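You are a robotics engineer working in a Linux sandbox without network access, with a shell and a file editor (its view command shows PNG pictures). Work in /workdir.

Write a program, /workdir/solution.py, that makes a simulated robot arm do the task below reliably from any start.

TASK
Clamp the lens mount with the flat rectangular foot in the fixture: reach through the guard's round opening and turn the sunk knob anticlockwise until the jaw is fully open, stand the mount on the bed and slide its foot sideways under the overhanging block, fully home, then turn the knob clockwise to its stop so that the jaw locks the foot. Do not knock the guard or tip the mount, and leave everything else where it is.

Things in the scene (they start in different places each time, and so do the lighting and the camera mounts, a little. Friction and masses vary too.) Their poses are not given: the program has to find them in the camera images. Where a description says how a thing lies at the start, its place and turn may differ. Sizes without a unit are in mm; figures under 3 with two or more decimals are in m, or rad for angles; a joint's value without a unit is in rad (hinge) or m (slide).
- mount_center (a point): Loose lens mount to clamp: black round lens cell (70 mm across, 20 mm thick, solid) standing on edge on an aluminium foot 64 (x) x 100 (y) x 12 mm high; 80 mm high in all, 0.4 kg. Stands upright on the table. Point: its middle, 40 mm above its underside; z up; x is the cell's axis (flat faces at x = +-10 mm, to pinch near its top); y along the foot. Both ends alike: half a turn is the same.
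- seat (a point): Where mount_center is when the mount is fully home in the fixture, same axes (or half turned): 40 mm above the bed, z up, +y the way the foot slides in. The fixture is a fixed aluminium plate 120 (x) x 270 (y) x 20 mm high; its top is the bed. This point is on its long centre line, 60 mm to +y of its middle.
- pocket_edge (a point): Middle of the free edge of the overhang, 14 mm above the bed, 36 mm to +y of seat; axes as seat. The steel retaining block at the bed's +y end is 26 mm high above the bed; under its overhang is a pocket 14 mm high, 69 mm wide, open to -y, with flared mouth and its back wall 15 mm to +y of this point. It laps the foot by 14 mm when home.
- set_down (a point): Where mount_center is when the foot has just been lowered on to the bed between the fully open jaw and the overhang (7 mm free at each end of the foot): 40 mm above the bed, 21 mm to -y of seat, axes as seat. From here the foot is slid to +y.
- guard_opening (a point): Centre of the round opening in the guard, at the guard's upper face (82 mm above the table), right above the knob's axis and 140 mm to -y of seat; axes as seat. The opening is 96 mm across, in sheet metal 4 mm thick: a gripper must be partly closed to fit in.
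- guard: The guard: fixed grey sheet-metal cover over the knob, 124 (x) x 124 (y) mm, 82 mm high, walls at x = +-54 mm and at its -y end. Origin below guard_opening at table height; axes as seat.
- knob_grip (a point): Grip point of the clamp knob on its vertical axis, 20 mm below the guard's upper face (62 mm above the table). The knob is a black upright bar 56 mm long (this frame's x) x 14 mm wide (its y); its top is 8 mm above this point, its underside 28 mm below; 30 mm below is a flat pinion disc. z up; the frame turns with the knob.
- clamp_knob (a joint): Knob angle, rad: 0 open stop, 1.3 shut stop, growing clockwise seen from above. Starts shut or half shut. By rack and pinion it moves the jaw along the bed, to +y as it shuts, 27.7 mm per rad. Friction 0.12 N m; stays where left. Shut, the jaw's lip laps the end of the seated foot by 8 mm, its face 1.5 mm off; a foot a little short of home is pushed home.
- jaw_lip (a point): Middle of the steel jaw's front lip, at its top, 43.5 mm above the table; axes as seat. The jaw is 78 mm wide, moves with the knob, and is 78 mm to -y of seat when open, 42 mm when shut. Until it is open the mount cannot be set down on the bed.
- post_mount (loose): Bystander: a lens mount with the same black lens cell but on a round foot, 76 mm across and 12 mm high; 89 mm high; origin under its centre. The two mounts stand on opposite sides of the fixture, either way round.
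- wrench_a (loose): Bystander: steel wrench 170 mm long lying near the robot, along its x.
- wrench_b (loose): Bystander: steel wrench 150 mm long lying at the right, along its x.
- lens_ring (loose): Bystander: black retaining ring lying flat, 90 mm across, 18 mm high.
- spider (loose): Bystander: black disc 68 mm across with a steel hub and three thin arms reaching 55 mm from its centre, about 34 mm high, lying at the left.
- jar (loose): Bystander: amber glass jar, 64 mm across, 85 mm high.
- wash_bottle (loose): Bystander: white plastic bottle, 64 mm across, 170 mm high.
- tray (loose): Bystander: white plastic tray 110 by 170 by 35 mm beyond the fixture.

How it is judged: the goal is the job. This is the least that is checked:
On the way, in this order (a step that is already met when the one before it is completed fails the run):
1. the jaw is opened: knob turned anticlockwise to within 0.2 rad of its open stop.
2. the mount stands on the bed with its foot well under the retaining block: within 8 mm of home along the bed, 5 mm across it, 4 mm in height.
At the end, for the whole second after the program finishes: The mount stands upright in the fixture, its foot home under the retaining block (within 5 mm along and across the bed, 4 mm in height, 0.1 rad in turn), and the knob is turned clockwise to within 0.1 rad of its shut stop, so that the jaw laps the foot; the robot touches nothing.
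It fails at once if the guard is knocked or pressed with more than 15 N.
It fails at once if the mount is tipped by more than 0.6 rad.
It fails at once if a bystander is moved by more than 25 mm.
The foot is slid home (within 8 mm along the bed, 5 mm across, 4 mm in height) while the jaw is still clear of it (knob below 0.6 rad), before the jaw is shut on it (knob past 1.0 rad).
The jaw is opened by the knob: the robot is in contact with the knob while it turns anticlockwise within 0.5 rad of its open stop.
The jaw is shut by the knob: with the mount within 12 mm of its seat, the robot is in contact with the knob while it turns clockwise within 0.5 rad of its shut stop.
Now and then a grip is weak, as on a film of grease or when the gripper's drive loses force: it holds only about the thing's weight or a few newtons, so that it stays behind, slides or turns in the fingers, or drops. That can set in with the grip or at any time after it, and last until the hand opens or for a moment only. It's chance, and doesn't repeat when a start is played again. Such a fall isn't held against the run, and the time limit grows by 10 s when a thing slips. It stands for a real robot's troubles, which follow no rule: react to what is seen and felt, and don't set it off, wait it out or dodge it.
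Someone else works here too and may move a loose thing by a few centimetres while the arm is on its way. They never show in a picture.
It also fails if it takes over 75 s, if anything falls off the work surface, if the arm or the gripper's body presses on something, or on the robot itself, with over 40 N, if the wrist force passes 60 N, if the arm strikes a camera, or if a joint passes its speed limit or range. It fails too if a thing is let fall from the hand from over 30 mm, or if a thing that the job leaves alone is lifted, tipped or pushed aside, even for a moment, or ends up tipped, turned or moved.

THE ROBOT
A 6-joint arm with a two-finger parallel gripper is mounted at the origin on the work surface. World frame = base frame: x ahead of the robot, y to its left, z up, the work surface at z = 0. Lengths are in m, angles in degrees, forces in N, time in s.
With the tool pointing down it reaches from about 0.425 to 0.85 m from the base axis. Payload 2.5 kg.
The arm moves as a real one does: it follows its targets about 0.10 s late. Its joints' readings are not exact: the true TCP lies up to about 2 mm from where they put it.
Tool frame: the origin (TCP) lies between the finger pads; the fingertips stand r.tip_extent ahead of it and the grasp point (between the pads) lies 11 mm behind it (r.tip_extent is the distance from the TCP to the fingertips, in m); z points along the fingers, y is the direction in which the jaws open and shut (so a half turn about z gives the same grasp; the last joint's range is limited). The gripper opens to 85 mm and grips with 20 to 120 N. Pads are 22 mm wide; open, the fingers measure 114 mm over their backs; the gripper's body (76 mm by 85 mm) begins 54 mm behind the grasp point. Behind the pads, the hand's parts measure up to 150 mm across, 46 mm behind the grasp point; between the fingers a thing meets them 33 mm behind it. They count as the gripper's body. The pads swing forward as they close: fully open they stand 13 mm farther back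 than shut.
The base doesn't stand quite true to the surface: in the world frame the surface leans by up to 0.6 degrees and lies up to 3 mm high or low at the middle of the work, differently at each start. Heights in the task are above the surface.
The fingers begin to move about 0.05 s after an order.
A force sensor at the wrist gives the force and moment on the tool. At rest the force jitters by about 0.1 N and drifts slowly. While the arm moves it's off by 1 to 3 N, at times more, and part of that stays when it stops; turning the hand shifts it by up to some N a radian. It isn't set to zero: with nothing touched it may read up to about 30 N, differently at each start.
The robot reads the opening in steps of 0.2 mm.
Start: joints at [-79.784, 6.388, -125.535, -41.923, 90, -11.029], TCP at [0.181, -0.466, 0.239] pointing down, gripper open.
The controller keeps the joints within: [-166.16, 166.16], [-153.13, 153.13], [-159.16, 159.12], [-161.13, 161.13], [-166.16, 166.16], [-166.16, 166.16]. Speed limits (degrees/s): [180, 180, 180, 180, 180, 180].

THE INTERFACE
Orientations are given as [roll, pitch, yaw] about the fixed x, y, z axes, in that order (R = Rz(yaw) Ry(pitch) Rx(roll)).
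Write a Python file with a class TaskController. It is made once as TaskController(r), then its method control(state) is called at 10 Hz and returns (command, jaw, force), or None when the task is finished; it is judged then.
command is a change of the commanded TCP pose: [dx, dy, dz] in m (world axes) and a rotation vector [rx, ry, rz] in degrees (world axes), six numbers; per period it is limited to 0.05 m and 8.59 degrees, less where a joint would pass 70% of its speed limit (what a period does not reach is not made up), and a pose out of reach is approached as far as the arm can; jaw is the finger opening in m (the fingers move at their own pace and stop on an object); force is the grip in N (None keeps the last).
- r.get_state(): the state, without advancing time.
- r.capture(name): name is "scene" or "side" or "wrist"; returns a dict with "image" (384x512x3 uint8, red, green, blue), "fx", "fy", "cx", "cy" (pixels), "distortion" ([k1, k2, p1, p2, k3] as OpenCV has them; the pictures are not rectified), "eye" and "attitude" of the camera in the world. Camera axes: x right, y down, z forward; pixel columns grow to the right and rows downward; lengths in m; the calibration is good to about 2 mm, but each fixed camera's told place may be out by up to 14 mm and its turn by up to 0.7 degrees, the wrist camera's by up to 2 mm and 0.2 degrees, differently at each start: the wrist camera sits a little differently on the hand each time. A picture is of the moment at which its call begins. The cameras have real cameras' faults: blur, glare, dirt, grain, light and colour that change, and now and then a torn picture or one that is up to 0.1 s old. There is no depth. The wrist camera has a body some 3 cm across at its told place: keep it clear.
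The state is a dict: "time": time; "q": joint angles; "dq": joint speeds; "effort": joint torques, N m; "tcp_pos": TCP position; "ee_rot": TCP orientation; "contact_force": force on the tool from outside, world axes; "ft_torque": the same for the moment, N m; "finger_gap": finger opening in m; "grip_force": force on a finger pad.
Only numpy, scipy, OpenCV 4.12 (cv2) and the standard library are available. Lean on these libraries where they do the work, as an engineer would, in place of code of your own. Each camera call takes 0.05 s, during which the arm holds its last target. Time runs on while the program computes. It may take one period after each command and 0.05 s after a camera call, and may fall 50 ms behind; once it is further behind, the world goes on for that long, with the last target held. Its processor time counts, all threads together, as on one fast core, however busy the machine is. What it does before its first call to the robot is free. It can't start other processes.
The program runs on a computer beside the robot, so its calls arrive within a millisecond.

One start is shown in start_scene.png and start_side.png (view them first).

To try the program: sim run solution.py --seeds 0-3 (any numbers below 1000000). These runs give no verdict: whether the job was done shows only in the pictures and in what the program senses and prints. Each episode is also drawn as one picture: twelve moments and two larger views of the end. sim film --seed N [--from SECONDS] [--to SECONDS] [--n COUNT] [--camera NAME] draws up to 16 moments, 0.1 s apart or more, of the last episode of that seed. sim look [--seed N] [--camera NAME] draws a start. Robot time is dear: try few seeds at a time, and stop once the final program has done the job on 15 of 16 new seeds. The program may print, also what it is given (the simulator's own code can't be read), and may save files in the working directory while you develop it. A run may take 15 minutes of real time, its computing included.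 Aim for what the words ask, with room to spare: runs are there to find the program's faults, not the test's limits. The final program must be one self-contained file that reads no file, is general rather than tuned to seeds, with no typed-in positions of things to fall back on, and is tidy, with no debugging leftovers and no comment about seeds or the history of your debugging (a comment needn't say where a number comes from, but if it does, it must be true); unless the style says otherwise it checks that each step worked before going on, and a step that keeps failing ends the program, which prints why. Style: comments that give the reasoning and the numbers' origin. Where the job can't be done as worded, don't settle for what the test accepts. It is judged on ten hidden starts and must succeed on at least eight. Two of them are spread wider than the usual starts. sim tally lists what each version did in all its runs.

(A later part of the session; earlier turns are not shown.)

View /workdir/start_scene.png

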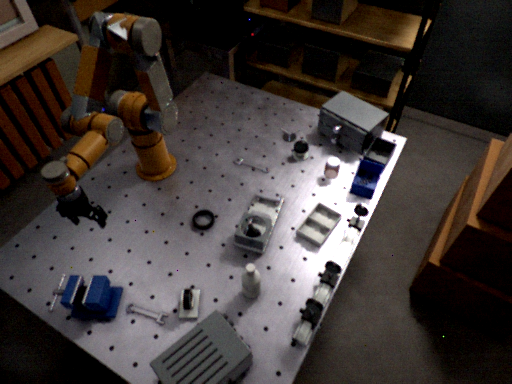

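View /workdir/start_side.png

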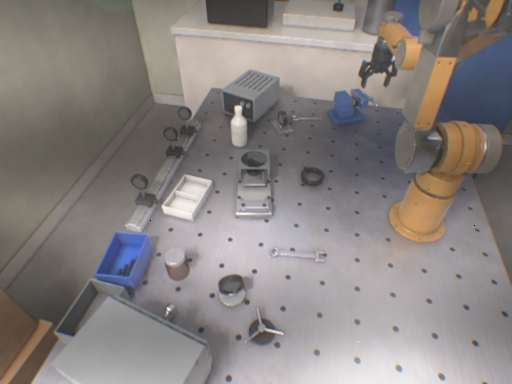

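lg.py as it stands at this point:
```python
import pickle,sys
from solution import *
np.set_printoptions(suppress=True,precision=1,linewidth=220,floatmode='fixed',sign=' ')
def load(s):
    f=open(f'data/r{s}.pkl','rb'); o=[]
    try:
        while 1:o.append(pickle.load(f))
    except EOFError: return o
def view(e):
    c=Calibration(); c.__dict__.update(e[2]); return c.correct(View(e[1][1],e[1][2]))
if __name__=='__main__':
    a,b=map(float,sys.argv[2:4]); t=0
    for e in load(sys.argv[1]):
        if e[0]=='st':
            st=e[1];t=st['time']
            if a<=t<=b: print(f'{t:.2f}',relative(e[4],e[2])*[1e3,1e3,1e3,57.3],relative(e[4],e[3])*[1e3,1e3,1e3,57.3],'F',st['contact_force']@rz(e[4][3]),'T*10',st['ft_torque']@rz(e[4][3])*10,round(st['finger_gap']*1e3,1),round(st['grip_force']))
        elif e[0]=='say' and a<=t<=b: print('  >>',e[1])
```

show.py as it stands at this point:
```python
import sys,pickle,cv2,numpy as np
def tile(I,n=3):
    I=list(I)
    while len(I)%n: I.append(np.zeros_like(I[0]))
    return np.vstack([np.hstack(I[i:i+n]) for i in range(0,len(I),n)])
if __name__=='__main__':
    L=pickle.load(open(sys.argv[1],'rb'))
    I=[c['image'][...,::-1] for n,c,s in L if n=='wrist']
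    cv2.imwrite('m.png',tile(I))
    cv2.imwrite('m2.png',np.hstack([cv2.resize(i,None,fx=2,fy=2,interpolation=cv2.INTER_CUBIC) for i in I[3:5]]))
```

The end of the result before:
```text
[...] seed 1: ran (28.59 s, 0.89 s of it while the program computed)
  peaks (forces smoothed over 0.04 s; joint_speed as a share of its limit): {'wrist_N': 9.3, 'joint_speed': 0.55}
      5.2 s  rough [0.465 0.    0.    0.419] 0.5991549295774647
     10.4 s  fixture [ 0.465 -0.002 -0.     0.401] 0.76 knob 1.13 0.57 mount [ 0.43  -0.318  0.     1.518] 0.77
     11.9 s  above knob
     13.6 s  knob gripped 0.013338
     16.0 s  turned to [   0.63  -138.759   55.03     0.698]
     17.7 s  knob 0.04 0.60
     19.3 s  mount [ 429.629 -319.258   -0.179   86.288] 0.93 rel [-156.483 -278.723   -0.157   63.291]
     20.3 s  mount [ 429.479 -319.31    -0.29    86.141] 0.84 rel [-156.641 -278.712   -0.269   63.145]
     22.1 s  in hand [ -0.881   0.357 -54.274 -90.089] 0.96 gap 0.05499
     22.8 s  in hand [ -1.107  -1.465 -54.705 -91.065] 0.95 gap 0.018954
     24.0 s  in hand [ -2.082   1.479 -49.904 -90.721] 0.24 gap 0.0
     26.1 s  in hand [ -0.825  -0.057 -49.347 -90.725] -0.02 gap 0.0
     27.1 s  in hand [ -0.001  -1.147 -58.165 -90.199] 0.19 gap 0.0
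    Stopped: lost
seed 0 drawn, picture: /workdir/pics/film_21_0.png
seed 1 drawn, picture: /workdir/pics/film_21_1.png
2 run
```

View /workdir/pics/film_21_0.png

```bash
cd /workdir; python3 lg.py 0 14.3 17.5; python3 lg.py 0 22.8 33.5;python3 lg.py 0 39 41; echo; python3 lg.py 1 15 16.3; python3 lg.py 1 22 24.2
cat > sh.py <<'E'
from lg import *; from show import tile
I=[]
for a in sys.argv[1:]:
  s,t0,t1=a.split(':')
  for e in load(s):
    if e[0]=='shot' and e[1][0]=='wrist' and float(t0)<e[1][2]['time']<float(t1):
        v=view(e); im=e[1][1]['image'][...,::-1].astype(np.float32); im=(255*np.clip(im/np.percentile(im,90)*.85,0,1)**.8).astype(np.uint8)
        cv2.drawContours(im,cv2.findContours(v.free.astype(np.uint8),cv2.RETR_LIST,1)[0],-1,(0,0,255),1)
        cv2.putText(im,f"{s} t={e[1][2]['time']:.1f}",(8,20),0,.6,(0,255,255),2); I.append(im)
cv2.imwrite('m.png',tile(I,4))
E
python3 sh.py 0:17:50 1:21:25
```

View /workdir/m.png

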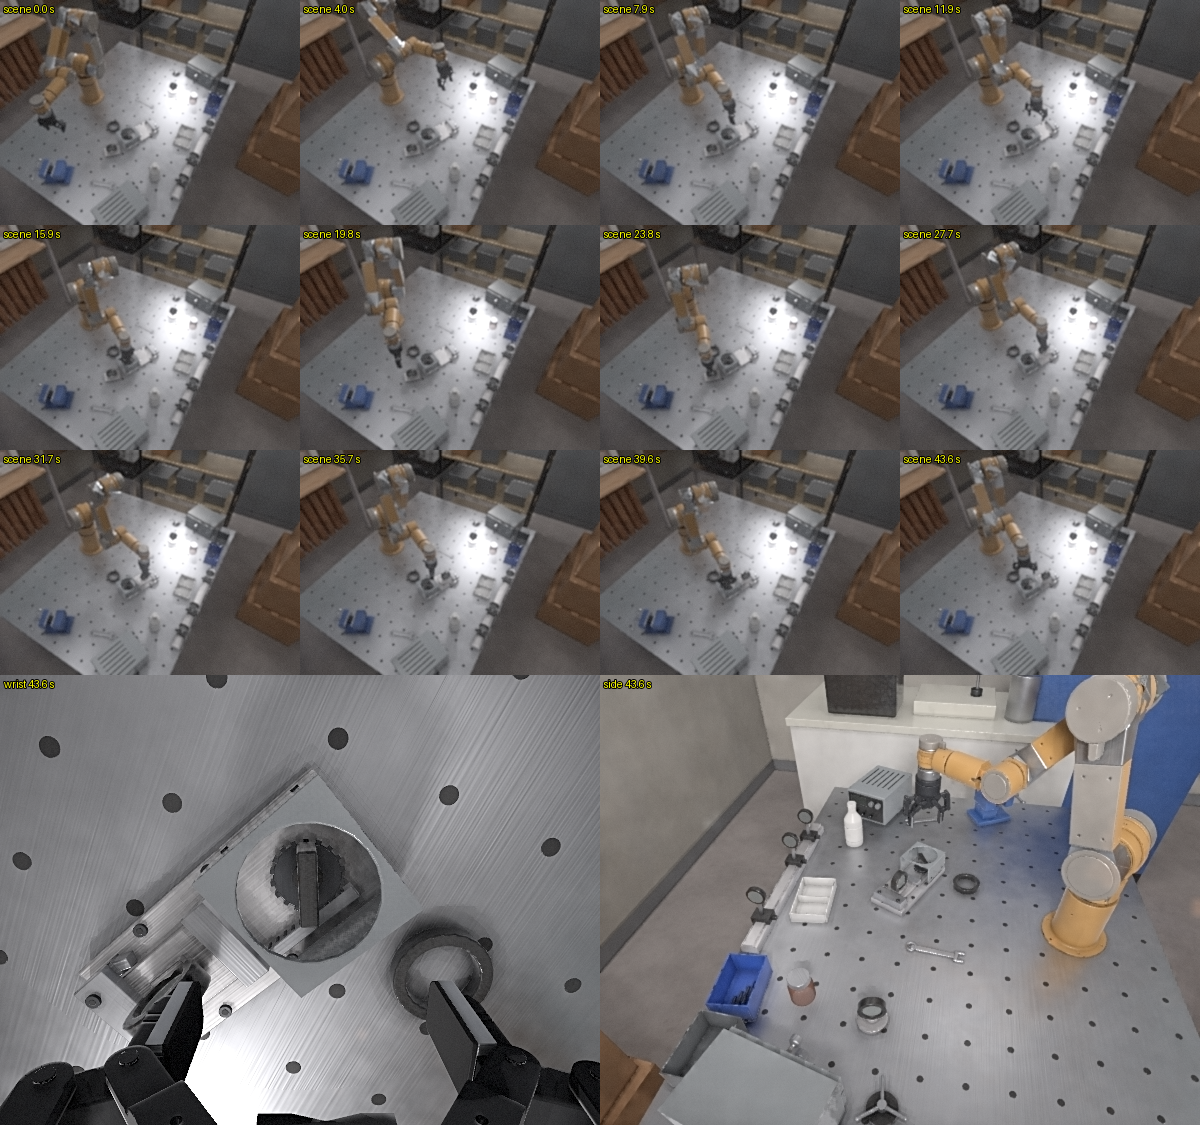

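```text
14.34 [   0.0 -140.0   59.7   -9.5] [  -0.4 -140.0   69.8   -9.4] F [ -0.5  14.0 -21.1] T*10 [ 2.9  1.1  0.6] 36.0 0
14.44 [   0.0 -140.0   55.9   -9.5] [  -0.6 -140.0   64.0   -9.4] F [ -0.6  14.3 -22.5] T*10 [ 2.9  1.1  0.6] 36.0 0
14.54 [   0.0 -140.0   54.0   -9.5] [  -0.5 -140.1   58.8   -9.5] F [ -0.3  13.7 -21.7] T*10 [ 2.8  1.2  0.6] 36.0 0
14.64 [   0.0 -140.0   54.0   -9.5] [  -0.4 -140.1   55.3   -9.5] F [ -0.5  13.6 -21.9] T*10 [ 2.8  1.1  0.6] 36.0 0
14.74 [   0.0 -140.0   54.0   -9.5] [  -0.2 -140.1   53.9   -9.5] F [ -0.6  13.8 -22.0] T*10 [ 2.8  1.1  0.6] 36.0 0
14.84 [   0.0 -140.0   54.0   -9.5] [   0.1 -140.1   54.1   -9.4] F [ -0.6  13.9 -21.6] T*10 [ 2.9  1.1  0.6] 36.0 0
14.94 [   0.0 -140.0   54.0   -9.5] [   0.1 -140.1   54.1   -9.4] F [ -0.5  13.7 -21.6] T*10 [ 2.9  1.1  0.6] 30.2 0
15.04 [   0.0 -140.0   54.0   -9.5] [   0.3 -139.7   54.2   -9.4] F [ -2.1  16.9 -18.0] T*10 [ 7.7  4.1  3.3] 15.4 17
15.14 [   0.0 -140.0   54.0   -9.5] [   0.3 -139.6   54.3   -9.4] F [ -1.0  15.7 -19.9] T*10 [ 5.4  1.9  1.5] 13.6 40
  >> knob gripped 0.013571999999999999
15.24 [  -0.0 -140.0   54.0   -7.5] [   0.3 -139.6   54.3   -9.4] F [ -0.7  15.7 -19.5] T*10 [ 5.0  2.4  1.5] 13.6 40
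15.34 [   0.0 -139.9   54.0   -3.5] [   0.4 -139.7   54.3   -8.9] F [  0.8  15.1 -21.6] T*10 [ 4.5 -1.7  1.0] 13.3 38
15.44 [   0.1 -139.9   54.0    1.5] [   0.4 -139.7   54.3   -6.6] F [  1.7  15.7 -21.0] T*10 [ 4.7 -1.3 -0.8] 13.3 39
15.54 [   0.1 -139.9   54.0    6.5] [   0.4 -139.7   54.3   -2.6] F [  1.1  14.9 -21.5] T*10 [ 4.4 -1.4 -1.0] 13.3 38
15.64 [   0.2 -139.9   54.0   11.5] [   0.4 -139.7   54.3    2.1] F [  1.7  15.3 -21.0] T*10 [ 4.4  0.1 -1.0] 13.3 39
15.74 [   0.2 -139.8   54.0   16.5] [   0.4 -139.7   54.3    7.1] F [  1.2  16.1 -20.2] T*10 [ 4.2  0.7 -1.1] 13.3 39
15.84 [   0.2 -139.8   54.0   21.5] [   0.4 -139.7   54.3   12.1] F [ -0.3  16.1 -20.8] T*10 [ 4.1  1.3 -1.2] 13.3 39
15.94 [   0.2 -139.7   54.0   26.5] [   0.4 -139.7   54.3   17.1] F [ -0.8  15.5 -20.9] T*10 [ 4.1  1.5 -1.3] 13.3 39
16.04 [   0.2 -139.7   54.0   30.0] [   0.4 -139.7   54.3   22.1] F [  0.2  14.6 -20.2] T*10 [ 3.9  1.3 -1.4] 13.3 39
16.14 [   0.2 -139.7   54.0   32.1] [   0.4 -139.7   54.3   26.6] F [ -0.4  15.2 -20.9] T*10 [ 3.8  1.1 -1.5] 13.3 39
16.24 [   0.2 -139.7   54.0   33.4] [   0.4 -139.7   54.3   29.9] F [ -0.3  14.5 -20.9] T*10 [ 3.7  1.1 -1.5] 13.3 39
16.34 [   0.2 -139.7   54.0   34.2] [   0.4 -139.7   54.3   32.0] F [ -0.5  14.3 -20.7] T*10 [ 3.6  1.1 -1.5] 13.3 39
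16.44 [   0.2 -139.7   54.0   35.0] [   0.4 -139.7   54.3   33.3] F [ -1.4  13.3 -21.0] T*10 [ 3.0  1.1 -1.5] 13.3 39
16.54 [   0.2 -139.7   54.0   35.8] [   0.4 -139.7   54.3   34.2] F [ -1.2  13.9 -21.2] T*10 [ 2.9  0.9 -1.5] 13.3 39
16.64 [   0.2 -139.7   54.0   36.6] [   0.4 -139.7   54.3   35.1] F [ -1.0  14.0 -21.1] T*10 [ 2.9  0.7 -1.5] 13.3 38
16.74 [   0.2 -139.7   54.0   37.4] [   0.4 -139.7   54.3   35.9] F [ -0.9  13.9 -21.3] T*10 [ 2.7  0.5 -1.5] 13.3 38
16.84 [   0.2 -139.7   54.0   38.2] [   0.4 -139.7   54.3   36.7] F [ -1.1  13.9 -20.1] T*10 [ 2.8  1.8 -1.6] 13.3 39
16.94 [   0.2 -139.7   54.0   39.0] [   0.4 -139.7   54.3   37.5] F [ -1.5  13.2 -19.8] T*10 [ 2.7  2.0 -1.6] 13.3 39
17.04 [   0.2 -139.7   54.0   39.8] [   0.5 -139.7   54.3   38.2] F [ -0.9  13.3 -19.6] T*10 [ 3.2  0.9 -4.1] 13.3 39
  >> turned to [   0.533 -139.664   54.306    0.679]
17.14 [   0.2 -139.7   54.0   39.8] [   0.5 -139.7   54.3   38.9] F [ -0.5  14.9 -19.1] T*10 [ 4.2  0.1 -9.1] 13.3 39
17.24 [   0.2 -139.7   54.0   39.8] [   0.0 -139.8   53.8   39.8] F [ -1.0  12.3 -21.7] T*10 [ 2.3 -0.3 -0.4] 19.2 0
17.34 [   0.2 -139.7   54.0   39.8] [   0.2 -139.9   53.9   39.8] F [ -0.8  12.4 -21.4] T*10 [ 2.2 -0.6 -0.4] 31.8 0
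17.44 [   0.2 -139.7   58.7   39.8] [   0.1 -139.8   53.9   39.8] F [ -0.9  12.2 -21.8] T*10 [ 2.3 -0.6 -0.4] 32.1 0
22.86 [  11.1 -271.4   48.9   67.7] [  11.2 -271.5   49.1   67.7] F [ -0.3  12.3 -21.5] T*10 [ 2.8 -1.5 -0.8] 55.0 0
23.11 [  11.1 -271.4   48.9   67.7] [  11.2 -271.5   49.1   67.7] F [ -0.7  11.8 -21.5] T*10 [ 2.7 -1.4 -0.8] 49.1 0
23.21 [  11.1 -271.4   48.9   67.7] [  11.2 -271.6   49.1   67.7] F [ -0.7  11.8 -21.6] T*10 [ 2.7 -1.4 -0.8] 34.2 0
23.31 [  11.1 -271.4   48.9   67.7] [  11.3 -271.5   49.2   67.7] F [ -4.2  12.2 -18.1] T*10 [ 5.3  4.5 -1.0] 19.4 37
23.41 [  11.1 -271.4   48.9   67.7] [  11.5 -271.6   49.3   67.7] F [ -0.0  11.4 -19.8] T*10 [ 2.5 -2.3 -1.0] 19.0 98
  >> in hand [  1.728  -1.117 -51.755 -90.469] 0.86 gap 0.018954
23.51 [  11.1 -271.4   53.7   67.7] [  11.5 -271.6   49.3   67.7] F [  0.1  11.6 -20.5] T*10 [ 2.4 -2.4 -0.9] 19.0 98
23.76 [  11.1 -271.4   63.3   67.7] [  11.1 -271.5   49.4   67.7] F [ -0.1  11.8 -24.4] T*10 [ 2.0 -3.3 -0.9] 19.0 98
23.86 [  11.1 -271.4   77.6   67.7] [   9.4 -270.8   52.8   67.7] F [ -0.9  12.8 -27.5] T*10 [ 2.7 -0.6 -0.8] 19.0 98
23.96 [  11.1 -271.4   91.9   67.7] [  10.4 -271.2   64.3   67.7] F [  1.1  12.0 -26.6] T*10 [ 2.4 -1.5 -0.8] 19.0 98
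24.06 [  11.1 -271.4  106.2   67.7] [  10.9 -271.2   78.8   67.7] F [ -1.5  12.2 -27.3] T*10 [ 2.6 -1.5 -0.9] 19.0 98
24.16 [  11.1 -271.4  120.6   67.7] [  11.0 -271.2   93.5   67.7] F [ -0.8  12.1 -25.1] T*10 [ 2.6 -1.8 -0.9] 19.0 98
24.26 [  11.1 -271.4  134.9   67.7] [   9.9 -270.7  107.1   67.7] F [  0.6  12.4 -26.1] T*10 [ 2.7 -1.1 -0.8] 19.0 98
24.36 [  11.1 -271.4  144.4   67.7] [   9.8 -270.6  121.4   67.7] F [ -1.8  11.3 -25.6] T*10 [ 2.7 -1.6 -0.9] 19.0 98
24.46 [  11.1 -271.4  149.2   67.7] [  10.3 -270.8  135.2   67.7] F [ -1.1  10.7 -24.7] T*10 [ 2.6 -1.8 -0.8] 19.0 98
24.56 [  11.1 -271.4  149.2   67.7] [  10.4 -270.9  144.6   67.7] F [ -0.7  11.9 -23.9] T*10 [ 2.7 -1.5 -0.9] 19.0 98
24.66 [  11.1 -271.4  149.2   67.7] [  10.6 -271.0  148.7   67.7] F [ -0.9  12.2 -24.8] T*10 [ 2.7 -1.6 -0.8] 19.0 98
  >> in hand [ -1.532  -1.453 -55.25  -90.462] 0.74 gap 0.018954
24.76 [  10.9 -266.8  149.2   68.1] [  10.3 -271.1  148.4   67.7] F [ -1.3  11.5 -26.6] T*10 [ 2.7 -1.2 -0.9] 19.0 98
25.01 [  10.5 -257.5  149.2   68.9] [  10.8 -271.1  148.8   67.7] F [ -1.2  10.1 -25.9] T*10 [ 1.3 -1.0 -0.8] 19.0 98
25.11 [   9.9 -243.6  149.2   70.1] [  10.7 -266.1  148.7   68.2] F [ -0.7  10.6 -26.8] T*10 [ 1.4 -1.5 -0.9] 19.0 98
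25.21 [   9.1 -225.0  149.2   71.7] [  10.2 -255.7  148.7   69.1] F [  0.9  10.0 -24.9] T*10 [ 1.4 -1.3 -0.9] 19.0 98
25.31 [   8.1 -201.8  149.1   73.8] [   9.8 -240.8  149.0   70.4] F [ -0.5   9.9 -25.2] T*10 [ 1.6 -1.5 -0.9] 19.0 98
25.41 [   7.1 -178.6  149.1   75.8] [   9.0 -221.2  149.1   72.1] F [ -2.0  11.9 -26.3] T*10 [ 1.7 -1.6 -0.9] 19.0 98
25.51 [   6.1 -155.3  149.1   77.8] [   8.1 -198.1  149.1   74.1] F [  1.7  10.5 -26.6] T*10 [ 2.8 -1.6 -0.9] 19.0 98
25.61 [   5.1 -132.1  149.1   79.9] [   7.0 -174.9  149.1   76.2] F [  0.9  10.5 -26.9] T*10 [ 2.9 -1.7 -1.0] 19.0 98
25.71 [   4.0 -108.9  149.1   81.9] [   6.0 -151.6  149.2   78.2] F [ -1.8  10.9 -25.7] T*10 [ 2.9 -1.7 -1.0] 19.0 98
25.81 [  3.0 -85.7 149.1  83.9] [   4.9 -128.4  149.1   80.2] F [ -0.1  10.7 -25.8] T*10 [ 2.9 -2.2 -1.0] 19.0 98
25.91 [  2.0 -62.4 149.0  85.9] [   3.3 -105.1  149.4   82.3] F [ -0.4  11.8 -25.7] T*10 [ 3.1 -1.3 -1.0] 19.0 98
26.01 [  1.2 -43.9 149.0  87.6] [  3.2 -82.0 150.6  84.3] F [ -1.0   9.9 -24.9] T*10 [ 3.0 -2.0 -1.0] 19.0 98
26.11 [  0.6 -29.9 149.0  88.8] [  1.8 -59.5 150.4  86.2] F [  1.3  11.6 -24.7] T*10 [ 4.3 -1.7 -1.0] 19.0 98
26.21 [  0.2 -20.6 149.0  89.6] [  0.9 -41.4 150.3  87.8] F [ -0.1  11.3 -26.9] T*10 [ 4.1 -1.8 -1.0] 19.0 98
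26.31 [  0.0 -16.0 149.0  90.0] [  0.3 -28.1 150.1  89.0] F [ -0.1  12.4 -26.4] T*10 [ 4.3 -1.9 -1.0] 19.0 98
26.41 [  0.0 -16.0 149.0  90.0] [ -0.0 -19.9 149.6  89.7] F [  0.7  11.8 -25.9] T*10 [ 4.1 -1.8 -1.0] 19.0 98
26.51 [  0.0 -16.0 149.0  90.0] [ -0.1 -16.2 149.3  90.0] F [ -0.2  12.3 -25.8] T*10 [ 4.2 -1.8 -1.0] 19.0 98
  >> in hand [  2.655  -1.336 -49.633 -89.849] 0.63 gap 0.018954
26.61 [  0.0 -16.3 145.8  90.0] [ -0.0 -16.2 149.1  90.0] F [  0.0  10.9 -25.7] T*10 [ 2.8 -2.1 -1.1] 19.0 98
26.86 [  0.0 -17.0 139.4  90.0] [  0.1 -16.1 148.4  90.0] F [ -0.8  11.0 -25.2] T*10 [ 3.2 -2.0 -1.0] 19.0 98
26.96 [  0.0 -18.0 129.8  90.0] [  0.9 -16.1 145.5  90.0] F [  0.2  10.9 -24.3] T*10 [ 3.3 -2.4 -1.1] 19.0 98
27.06 [  0.0 -19.0 120.2  90.0] [  0.7 -16.5 138.4  90.0] F [  0.4  11.5 -24.8] T*10 [ 3.4 -2.1 -1.1] 19.0 98
27.16 [ -0.0 -20.0 110.6  90.0] [  0.0 -17.6 128.2  90.0] F [ -0.1  10.0 -25.9] T*10 [ 3.3 -1.8 -1.1] 19.0 98
27.26 [ -0.0 -20.7 104.2  90.0] [  0.0 -18.7 118.4  90.0] F [  0.4  11.7 -26.4] T*10 [ 3.2 -2.1 -1.1] 19.0 98
27.36 [ -0.0 -21.0 101.0  90.0] [ -0.3 -19.7 109.1  90.0] F [ -0.9  11.4 -27.0] T*10 [ 3.0 -1.8 -1.0] 19.0 98
27.46 [ -0.0 -21.0 101.0  90.0] [ -0.4 -20.5 103.1  90.0] F [ -0.4  11.3 -26.2] T*10 [ 3.0 -1.8 -1.0] 19.0 98
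27.56 [ -0.0 -21.0 101.0  90.0] [ -0.2 -20.8 100.8  90.0] F [ -0.2  11.2 -26.5] T*10 [ 3.1 -1.8 -1.1] 19.0 98
  >> in hand [  1.288  -1.342 -56.186 -90.201] 0.79 gap 0.018954
27.66 [ -0.0 -21.0  99.8  90.0] [  0.3 -20.8 101.2  90.0] F [ -0.2  11.6 -25.4] T*10 [ 3.2 -2.2 -1.1] 19.0 98
27.91 [ -0.0 -21.0  97.5  90.0] [  0.2 -20.9 101.1  90.0] F [  0.1  11.0 -25.9] T*10 [ 3.2 -1.7 -1.0] 19.0 98
28.01 [ -0.0 -21.0  94.0  90.0] [  0.6 -20.9 100.3  90.0] F [  0.1  11.3 -25.5] T*10 [ 3.2 -2.1 -1.0] 19.0 98
28.11 [ -0.0 -21.0  90.5  90.0] [  0.3 -20.9  97.4  90.0] F [ -0.1  11.3 -25.7] T*10 [ 3.3 -1.9 -1.1] 19.0 98
28.21 [ -0.0 -21.0  87.0  90.0] [  0.1 -21.0  93.6  90.0] F [ -0.9  11.8 -25.7] T*10 [ 3.3 -2.0 -1.1] 19.0 98
28.31 [ -0.0 -21.0  83.5  90.0] [ -0.0 -21.0  89.9  90.0] F [ -0.5  11.4 -25.9] T*10 [ 3.2 -2.0 -1.1] 19.0 98
28.41 [ -0.0 -21.0  80.0  90.0] [  0.1 -21.0  86.4  90.0] F [ -0.3  10.7 -25.3] T*10 [ 3.3 -2.1 -1.0] 19.0 98
28.51 [ -0.0 -21.0  76.5  90.0] [  0.1 -21.0  82.9  90.0] F [ -0.4  10.5 -25.9] T*10 [ 3.2 -2.0 -1.1] 19.0 98
28.61 [ -0.0 -21.0  74.2  90.0] [  0.1 -21.1  79.4  90.0] F [  0.2  11.1 -26.4] T*10 [ 3.3 -2.1 -1.1] 19.0 98
28.71 [ -0.0 -21.0  73.0  90.0] [ -0.2 -21.1  76.0  90.0] F [ -0.3  11.7 -26.0] T*10 [ 3.2 -1.9 -1.1] 19.0 98
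28.81 [ -0.0 -21.0  73.0  90.0] [ -0.3 -21.1  73.8  90.0] F [ -0.1  11.2 -25.7] T*10 [ 3.2 -1.9 -1.1] 19.0 98
28.91 [ -0.0 -21.0  73.0  90.0] [ -0.3 -21.1  72.8  90.0] F [ -0.4  11.3 -26.0] T*10 [ 3.2 -1.9 -1.1] 19.0 98
  >> near bed
29.01 [ -0.0 -21.0  72.5  90.0] [ -0.1 -21.1  73.0  90.0] F [  0.1  11.6 -25.5] T*10 [ 3.2 -2.0 -1.1] 19.0 98
29.11 [ -0.0 -21.0  72.1  90.0] [ -0.1 -21.1  72.9  90.0] F [ -0.3  11.3 -25.5] T*10 [ 3.2 -1.8 -1.1] 19.0 98
29.21 [ -0.0 -21.0  71.6  90.0] [ -0.1 -21.1  72.6  90.0] F [  0.1  11.0 -25.8] T*10 [ 3.1 -2.0 -1.1] 19.0 98
29.31 [ -0.0 -21.0  71.1  90.0] [ -0.2 -21.1  71.9  90.0] F [ -0.5  11.1 -25.5] T*10 [ 3.2 -2.0 -1.0] 19.0 98
29.41 [ -0.0 -21.0  70.6  90.0] [ -0.3 -21.1  71.4  90.0] F [ -0.3  11.0 -25.3] T*10 [ 3.2 -1.9 -1.1] 19.0 98
29.51 [ -0.0 -21.0  70.2  90.0] [ -0.1 -21.1  71.0  90.0] F [ -0.5  11.5 -26.0] T*10 [ 3.1 -2.0 -1.0] 19.0 98
29.61 [ -0.0 -21.0  69.7  90.0] [ -0.0 -21.1  70.6  90.0] F [ -0.4  11.7 -26.2] T*10 [ 3.2 -2.0 -1.1] 19.0 98
29.71 [ -0.0 -21.0  69.2  90.0] [  0.0 -21.1  70.1  90.0] F [ -0.1  11.4 -26.1] T*10 [ 3.2 -2.1 -1.1] 19.0 98
29.81 [ -0.0 -21.0  68.7  90.0] [  0.0 -21.1  69.6  90.0] F [ -0.3  11.7 -25.7] T*10 [ 3.2 -2.0 -1.1] 19.0 98
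29.91 [ -0.0 -21.0  68.3  90.0] [  0.3 -21.1  69.4  90.0] F [ -0.2  11.5 -24.9] T*10 [ 3.4 -1.9 -1.0] 19.0 98
  >> touch [  0.666 -21.005  69.379  90.017]
30.01 [ -0.0 -21.0  69.4  90.0] [  0.7 -21.0  69.4  90.0] F [ -0.9  11.4 -21.5] T*10 [ 3.6  0.8 -0.9] 19.0 98
30.11 [ -0.0 -21.0  69.4  90.0] [  0.8 -21.0  69.4  90.0] F [ -0.5  11.1 -20.6] T*10 [ 3.8  0.4 -1.0] 19.0 98
30.21 [ -0.0 -21.0  69.4  90.0] [  0.8 -21.0  69.4  90.0] F [  0.4  11.4 -21.9] T*10 [ 4.1 -2.1 -1.1] 19.0 98
30.31 [ -0.0 -20.6  69.4  90.0] [  0.7 -21.0  69.4  90.0] F [  0.6  11.5 -21.9] T*10 [ 3.9 -3.4 -1.1] 19.0 98
30.41 [ -0.0 -19.9  69.4  90.0] [  0.6 -21.0  69.4  90.0] F [  0.6  11.4 -22.5] T*10 [ 4.0 -4.1 -1.1] 19.0 98
30.51 [ -0.0 -18.7  69.4  90.0] [  0.4 -20.9  69.4  90.0] F [  0.1  10.6 -22.3] T*10 [ 2.8 -3.7 -1.3] 19.0 98
30.61 [  0.0 -17.6  69.4  90.0] [  0.1 -20.0  69.4  90.0] F [  0.1  10.3 -21.3] T*10 [ 2.7 -3.7 -1.4] 19.0 98
30.71 [  0.0 -16.4  69.4  90.0] [ -0.0 -18.8  69.4  90.0] F [ -0.5  10.4 -21.4] T*10 [ 2.7 -3.4 -1.3] 19.0 98
30.81 [  0.0 -15.3  69.4  90.0] [ -0.1 -17.5  69.4  90.0] F [ -0.4  10.5 -21.8] T*10 [ 2.9 -3.2 -1.3] 19.0 98
30.91 [  0.0 -14.1  69.4  90.0] [ -0.2 -16.3  69.4  90.0] F [ -0.1  10.4 -22.6] T*10 [ 2.9 -2.9 -1.2] 19.0 98
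31.01 [  0.0 -13.0  69.4  90.0] [ -0.3 -15.1  69.4  90.0] F [ -0.3  11.0 -23.8] T*10 [ 3.1 -2.7 -1.1] 19.0 98
31.11 [  0.0 -11.9  69.4  90.0] [ -0.3 -14.0  69.5  90.0] F [ -0.1  10.8 -24.9] T*10 [ 3.2 -2.3 -1.0] 19.0 98
31.21 [  0.0 -10.7  69.4  90.0] [ -0.3 -12.8  69.5  90.0] F [ -0.1  11.2 -25.6] T*10 [ 3.1 -2.0 -1.0] 19.0 98
31.31 [ 0.0 -9.6 69.4 90.0] [ -0.2 -11.7  69.5  90.0] F [  0.1  11.6 -26.1] T*10 [ 3.1 -2.1 -1.1] 19.0 98
31.41 [ 0.0 -8.4 69.4 90.0] [ -0.1 -10.5  69.5  90.0] F [ -0.1  11.1 -25.3] T*10 [ 3.2 -2.1 -1.1] 19.0 98
31.51 [ 0.0 -7.3 69.4 90.0] [-0.0 -9.4 69.5 90.0] F [ -0.5  11.2 -25.0] T*10 [ 3.2 -2.1 -1.1] 19.0 98
31.61 [ 0.0 -6.1 69.4 90.0] [ 0.0 -8.3 69.4 90.0] F [ -0.2  11.2 -25.1] T*10 [ 3.1 -2.2 -1.1] 19.0 98
31.71 [ 0.0 -5.0 69.4 90.0] [ 0.0 -7.1 69.5 90.0] F [ -0.5  11.1 -25.4] T*10 [ 3.2 -2.1 -1.1] 19.0 98
31.81 [ 0.0 -3.9 69.4 90.0] [ 0.0 -6.0 69.4 90.0] F [ -0.1  11.3 -24.9] T*10 [ 3.1 -2.2 -1.1] 19.0 98
31.91 [ 0.0 -2.7 69.4 90.0] [ 0.0 -4.8 69.4 90.0] F [  0.1  11.0 -25.4] T*10 [ 3.3 -2.3 -1.1] 19.0 98
32.01 [ 0.0 -1.6 69.4 90.0] [ 0.0 -3.7 69.4 90.0] F [ -0.5  11.2 -24.9] T*10 [ 3.2 -2.2 -1.1] 19.0 98
32.11 [ 0.0 -0.4 69.4 90.0] [ 0.0 -2.5 69.4 90.0] F [ -0.2  11.3 -25.1] T*10 [ 3.2 -2.3 -1.1] 19.0 98
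32.21 [  0.0   0.7  69.4  90.0] [ 0.0 -1.4 69.4 90.0] F [  0.1  11.0 -25.0] T*10 [ 3.2 -2.2 -1.1] 19.0 98
32.31 [  0.0   1.9  69.4  90.0] [ 0.0 -0.2 69.4 90.0] F [  0.6  11.0 -25.5] T*10 [ 3.2 -2.2 -1.1] 19.0 98
32.41 [  0.0   2.6  69.4  90.0] [  0.1   0.8  69.5  90.0] F [ -0.8  10.2 -23.7] T*10 [ 1.2 -1.5 -0.6] 19.0 98
32.51 [  0.0   3.0  69.4  90.0] [  0.3   1.0  69.6  90.0] F [ -1.4   7.2 -22.6] T*10 [-5.4  0.2  0.8] 19.0 98
32.61 [  0.0   3.0  69.4  90.0] [  0.5   1.2  69.7  90.0] F [ -1.8   4.7 -20.9] T*10 [-9.8  1.6  1.7] 19.0 98
32.71 [  0.0   3.0  69.4  90.0] [  0.5   1.2  69.7  90.0] F [ -2.1   4.3 -20.8] T*10 [-10.8   2.3   2.0] 19.0 98
  >> slid [ 0.536  1.215 69.727 90.001]
32.81 [  0.0   0.0  69.4  90.0] [  0.5   1.2  69.7  90.0] F [ -2.2   4.3 -20.5] T*10 [-10.8   2.4   2.1] 19.0 98
32.91 [  0.0   0.0  69.4  90.0] [  0.5   1.2  69.7  90.0] F [ -2.0   4.9 -21.1] T*10 [-10.0   1.9   2.1] 19.0 98
33.01 [  0.0   0.0  69.4  90.0] [  0.5   0.9  69.5  90.0] F [ -0.1   8.8 -23.7] T*10 [-0.8 -3.4 -0.3] 19.0 98
33.11 [  0.0   0.0  69.4  90.0] [  0.4   0.8  69.4  90.0] F [  0.6   9.7 -23.0] T*10 [ 0.5 -4.6 -0.9] 19.0 98
33.21 [  0.0   0.0  69.4  90.0] [-0.0  1.1 69.3 90.0] F [  0.0  11.6 -21.9] T*10 [ 3.1 -1.8 -1.0] 24.8 0
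33.31 [  0.0   0.0  69.4  90.0] [  0.2   1.0  69.5  90.0] F [ -0.0  11.5 -21.5] T*10 [ 3.1 -2.1 -1.0] 39.8 0
33.41 [  0.0   0.0  69.4  90.0] [  0.0   0.8  69.4  90.0] F [  0.1  11.4 -21.3] T*10 [ 3.2 -2.1 -1.1] 54.1 0
39.02 [  -0.8 -139.6   54.0  -10.8] [  -0.0 -139.7   54.3   -1.4] F [ -2.4  16.2 -19.3] T*10 [ 5.5  4.8  1.9] 13.3 44
39.12 [  -0.8 -139.5   54.0  -15.8] [  -0.0 -139.6   54.3   -6.4] F [ -2.5  16.1 -20.3] T*10 [ 5.6  4.0  2.0] 13.3 44
39.22 [  -0.9 -139.4   54.0  -20.8] [  -0.0 -139.6   54.3  -11.4] F [ -3.3  16.2 -20.3] T*10 [ 5.6  3.1  2.1] 13.3 44
39.32 [  -0.9 -139.3   54.0  -25.8] [  -0.0 -139.5   54.3  -16.4] F [ -1.2  15.8 -21.2] T*10 [ 5.6  2.1  2.2] 13.3 44
39.42 [  -0.9 -139.3   54.0  -29.6] [  -0.0 -139.5   54.3  -21.4] F [ -0.7  15.2 -20.8] T*10 [ 5.6  0.9  2.2] 13.3 43
39.52 [  -0.9 -139.2   54.0  -31.8] [   0.0 -139.4   54.3  -26.0] F [ -0.5  15.7 -22.0] T*10 [ 5.7  0.1  2.3] 13.3 43
39.62 [  -0.8 -139.1   54.0  -33.2] [   0.0 -139.4   54.3  -29.5] F [  1.5  17.2 -21.5] T*10 [ 5.6 -0.8  2.3] 13.3 43
39.72 [  -0.8 -139.1   54.0  -34.0] [   0.0 -139.4   54.3  -31.8] F [  1.8  15.8 -22.5] T*10 [ 5.3 -1.4  2.3] 13.3 43
39.82 [  -0.7 -139.0   54.0  -34.8] [   0.0 -139.3   54.3  -33.2] F [  1.0  14.8 -22.8] T*10 [ 4.7 -2.1  2.3] 13.3 43
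39.92 [  -0.7 -139.0   54.0  -35.6] [   0.0 -139.3   54.3  -34.1] F [  3.3  15.2 -23.6] T*10 [ 3.6 -5.1  2.2] 13.3 43
40.02 [  -0.6 -138.9   54.0  -36.4] [   0.0 -139.3   54.3  -34.9] F [  4.1  14.5 -24.6] T*10 [ 2.8 -7.4  2.2] 13.3 43
40.12 [  -0.5 -138.9   54.0  -37.2] [  -0.0 -139.3   54.3  -35.8] F [  4.7  13.8 -25.1] T*10 [ 1.8 -8.9  2.3] 13.3 43
40.22 [  -0.3 -138.9   54.0  -38.0] [   0.0 -139.3   54.3  -36.6] F [  4.9  13.5 -25.1] T*10 [ 1.0 -9.5  2.3] 13.3 43
40.32 [  -0.2 -138.9   54.0  -38.8] [   0.0 -139.3   54.3  -37.3] F [  5.3  13.5 -25.5] T*10 [ 0.6 -9.8  2.4] 13.3 43
  >> turned to [   0.016 -139.273   54.33    -0.664]
40.42 [  -0.2 -138.9   54.0  -38.8] [   0.0 -139.3   54.3  -38.0] F [  5.2  13.0 -25.2] T*10 [ 0.0 -9.7  5.9] 13.3 49
40.52 [  -0.2 -138.9   54.0  -38.8] [  -0.5 -139.1   54.0  -38.8] F [  0.0  13.3 -21.2] T*10 [ 2.9  2.2  1.1] 19.2 0
40.62 [  -0.2 -138.9   54.0  -38.8] [  -0.3 -139.0   54.2  -38.8] F [  0.1  14.5 -21.2] T*10 [ 3.7  1.8  1.1] 31.8 0
40.72 [  -0.2 -138.9   58.7  -38.8] [  -0.6 -138.9   53.9  -38.8] F [  0.2  14.4 -21.3] T*10 [ 3.8  1.7  1.1] 32.1 0
40.82 [  -0.2 -138.9   68.0  -38.8] [  -1.3 -138.8   53.8  -38.8] F [ -0.1  14.7 -22.3] T*10 [ 3.8  1.9  1.1] 32.1 0
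40.92 [  -0.2 -138.9   82.1  -38.8] [  -0.9 -138.9   59.2  -38.8] F [  0.6  14.7 -22.5] T*10 [ 3.7  1.6  1.2] 32.1 0

15.03 [  -0.4 -138.2   54.0   33.7] [   0.8 -139.0   54.9   30.9] F [-1.9 -5.8  0.9] T*10 [ 8.2  2.6 -2.9] 13.3 44
15.13 [  -0.4 -138.1   54.0   34.5] [   0.7 -138.9   55.0   32.6] F [-1.8 -5.7  0.5] T*10 [ 7.2  2.1 -2.7] 13.3 44
15.23 [  -0.4 -138.0   54.0   35.3] [   0.7 -138.9   55.0   33.7] F [-1.6 -5.8 -0.2] T*10 [ 5.9  1.8 -2.7] 13.3 44
15.33 [  -0.4 -137.9   54.0   36.1] [   0.7 -138.9   55.0   34.6] F [-1.2 -6.7 -0.9] T*10 [ 4.8  1.4 -2.8] 13.3 44
15.43 [  -0.4 -137.8   54.0   36.9] [   0.7 -138.9   55.0   35.4] F [-0.5 -8.0 -0.8] T*10 [ 2.2 -0.5 -2.7] 13.3 44
15.53 [  -0.3 -137.8   54.0   37.7] [   0.7 -138.8   55.0   36.2] F [  1.5 -10.2  -3.3] T*10 [-2.9 -4.2 -2.7] 13.3 44
15.63 [  -0.2 -137.8   54.0   38.5] [   0.6 -138.8   55.0   37.0] F [  3.3 -13.4  -7.6] T*10 [-9.0 -8.9 -2.7] 13.3 43
15.73 [  -0.1 -137.9   54.0   39.3] [   0.6 -138.8   55.0   37.8] F [  3.6 -13.2  -7.9] T*10 [-9.3 -8.7 -2.6] 13.3 43
15.83 [  -0.0 -137.9   54.0   40.1] [   0.6 -138.7   55.0   38.6] F [  3.4 -13.7  -7.5] T*10 [-9.3 -8.3 -2.5] 13.3 43
15.93 [   0.1 -138.0   54.0   40.9] [   0.6 -138.7   55.0   39.3] F [  3.1 -13.0  -6.6] T*10 [-8.6 -7.8 -5.9] 13.3 46
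  >> turned to [   0.63  -138.759   55.03     0.698]
16.03 [   0.1 -138.0   54.0   40.9] [   0.6 -138.8   55.0   40.0] F [  2.4 -12.8  -6.3] T*10 [-7.7 -7.4 -9.2] 13.3 52
16.13 [   0.1 -138.0   54.0   40.9] [  -0.1 -138.2   54.4   40.8] F [-4.0 -9.4 -6.1] T*10 [-0.6  1.2 -1.3] 19.2 0
16.23 [   0.1 -138.0   54.0   40.9] [   0.1 -138.2   54.6   40.9] F [-2.6 -9.7 -4.9] T*10 [-1.0  0.9 -1.3] 31.8 0
22.04 [-156.6 -278.7   48.7  -26.9] [-156.2 -278.3   49.4  -26.9] F [ -1.9 -11.0  -5.9] T*10 [ 0.2  0.7 -1.6] 55.0 0
  >> in hand [ -0.881   0.357 -54.274 -90.089] 0.96 gap 0.05499
22.14 [-156.6 -278.7   48.7  -26.9] [-156.0 -278.7   49.6  -26.8] F [ -1.7 -10.8  -5.6] T*10 [ 0.0  0.6 -1.5] 55.0 0
22.39 [-156.6 -278.7   48.7  -26.9] [-156.0 -278.7   49.6  -26.8] F [ -1.9 -11.0  -5.6] T*10 [ 0.2  0.6 -1.6] 49.1 0
22.49 [-156.6 -278.7   48.7  -26.9] [-156.0 -278.7   49.6  -26.8] F [ -2.0 -11.0  -5.3] T*10 [ 0.1  0.7 -1.5] 34.2 0
22.59 [-156.6 -278.7   48.7  -26.9] [-155.9 -278.7   49.8  -26.8] F [-4.1 -6.3  5.3] T*10 [ 4.8  5.2 -2.1] 19.4 39
22.69 [-156.6 -278.7   48.7  -26.9] [-155.9 -278.9   49.9  -26.8] F [ -1.8 -11.4  -3.8] T*10 [-2.4  1.2 -1.7] 19.0 98
  >> in hand [ -1.107  -1.465 -54.705 -91.065] 0.95 gap 0.018954
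22.79 [-156.6 -278.7   53.5  -26.9] [-155.9 -278.9   49.9  -26.8] F [ -1.7 -11.1  -4.6] T*10 [-1.9  1.1 -1.5] 19.0 98
23.04 [-156.6 -278.7   63.1  -26.9] [-156.1 -278.6   49.9  -26.8] F [ -1.7 -11.8  -8.8] T*10 [-2.3 -0.1 -1.5] 19.0 98
23.14 [-156.6 -278.7   77.4  -26.9] [-156.8 -276.5   53.1  -26.8] F [ -2.5 -10.2 -12.7] T*10 [ 1.0  1.1 -1.5] 19.0 98
23.24 [-156.6 -278.7   91.7  -26.9] [-156.6 -277.6   64.6  -26.8] F [ -2.1 -11.3  -9.9] T*10 [-0.2  0.7 -1.6] 19.0 98
23.34 [-156.6 -278.7  106.0  -26.9] [-156.5 -278.1   79.1  -26.8] F [ -3.6 -10.7  -9.8] T*10 [-0.0  0.7 -1.5] 19.0 98
23.44 [-156.6 -278.7  120.4  -26.9] [-156.6 -278.1   93.7  -26.8] F [ -2.1 -11.1 -10.1] T*10 [-0.2  0.4 -1.5] 19.0 98
23.54 [-156.6 -278.7  134.7  -26.9] [-157.0 -277.1  107.3  -26.8] F [ -1.8 -10.3 -10.7] T*10 [ 0.5  0.4 -1.5] 19.4 48
23.64 [-156.6 -278.7  144.2  -26.9] [-157.0 -277.7  122.3  -26.8] F [ -3.3 -10.5  -7.8] T*10 [-0.2  0.7 -1.5] 19.7 20
23.74 [-156.6 -278.7  149.0  -26.9] [-156.6 -278.7  136.9  -26.8] F [ -2.3 -11.9  -4.8] T*10 [-0.0  0.5 -1.5] 10.1 0
23.84 [-156.6 -278.7  149.0  -26.9] [-156.7 -278.8  146.1  -26.8] F [ -2.2 -11.3  -4.8] T*10 [ 0.1  0.6 -1.5] 0.0 0
23.94 [-156.6 -278.7  149.0  -26.9] [-156.6 -278.8  150.0  -26.8] F [ -1.4 -11.1  -5.0] T*10 [ 0.1  0.6 -1.5] 0.0 0
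  >> in hand [ -2.082   1.479 -49.904 -90.721] 0.24 gap 0.0
24.04 [-154.2 -274.7  149.0  -27.8] [-156.7 -278.2  149.4  -26.8] F [ -1.8 -10.5  -6.1] T*10 [ 0.2  0.7 -1.5] 0.0 0
```

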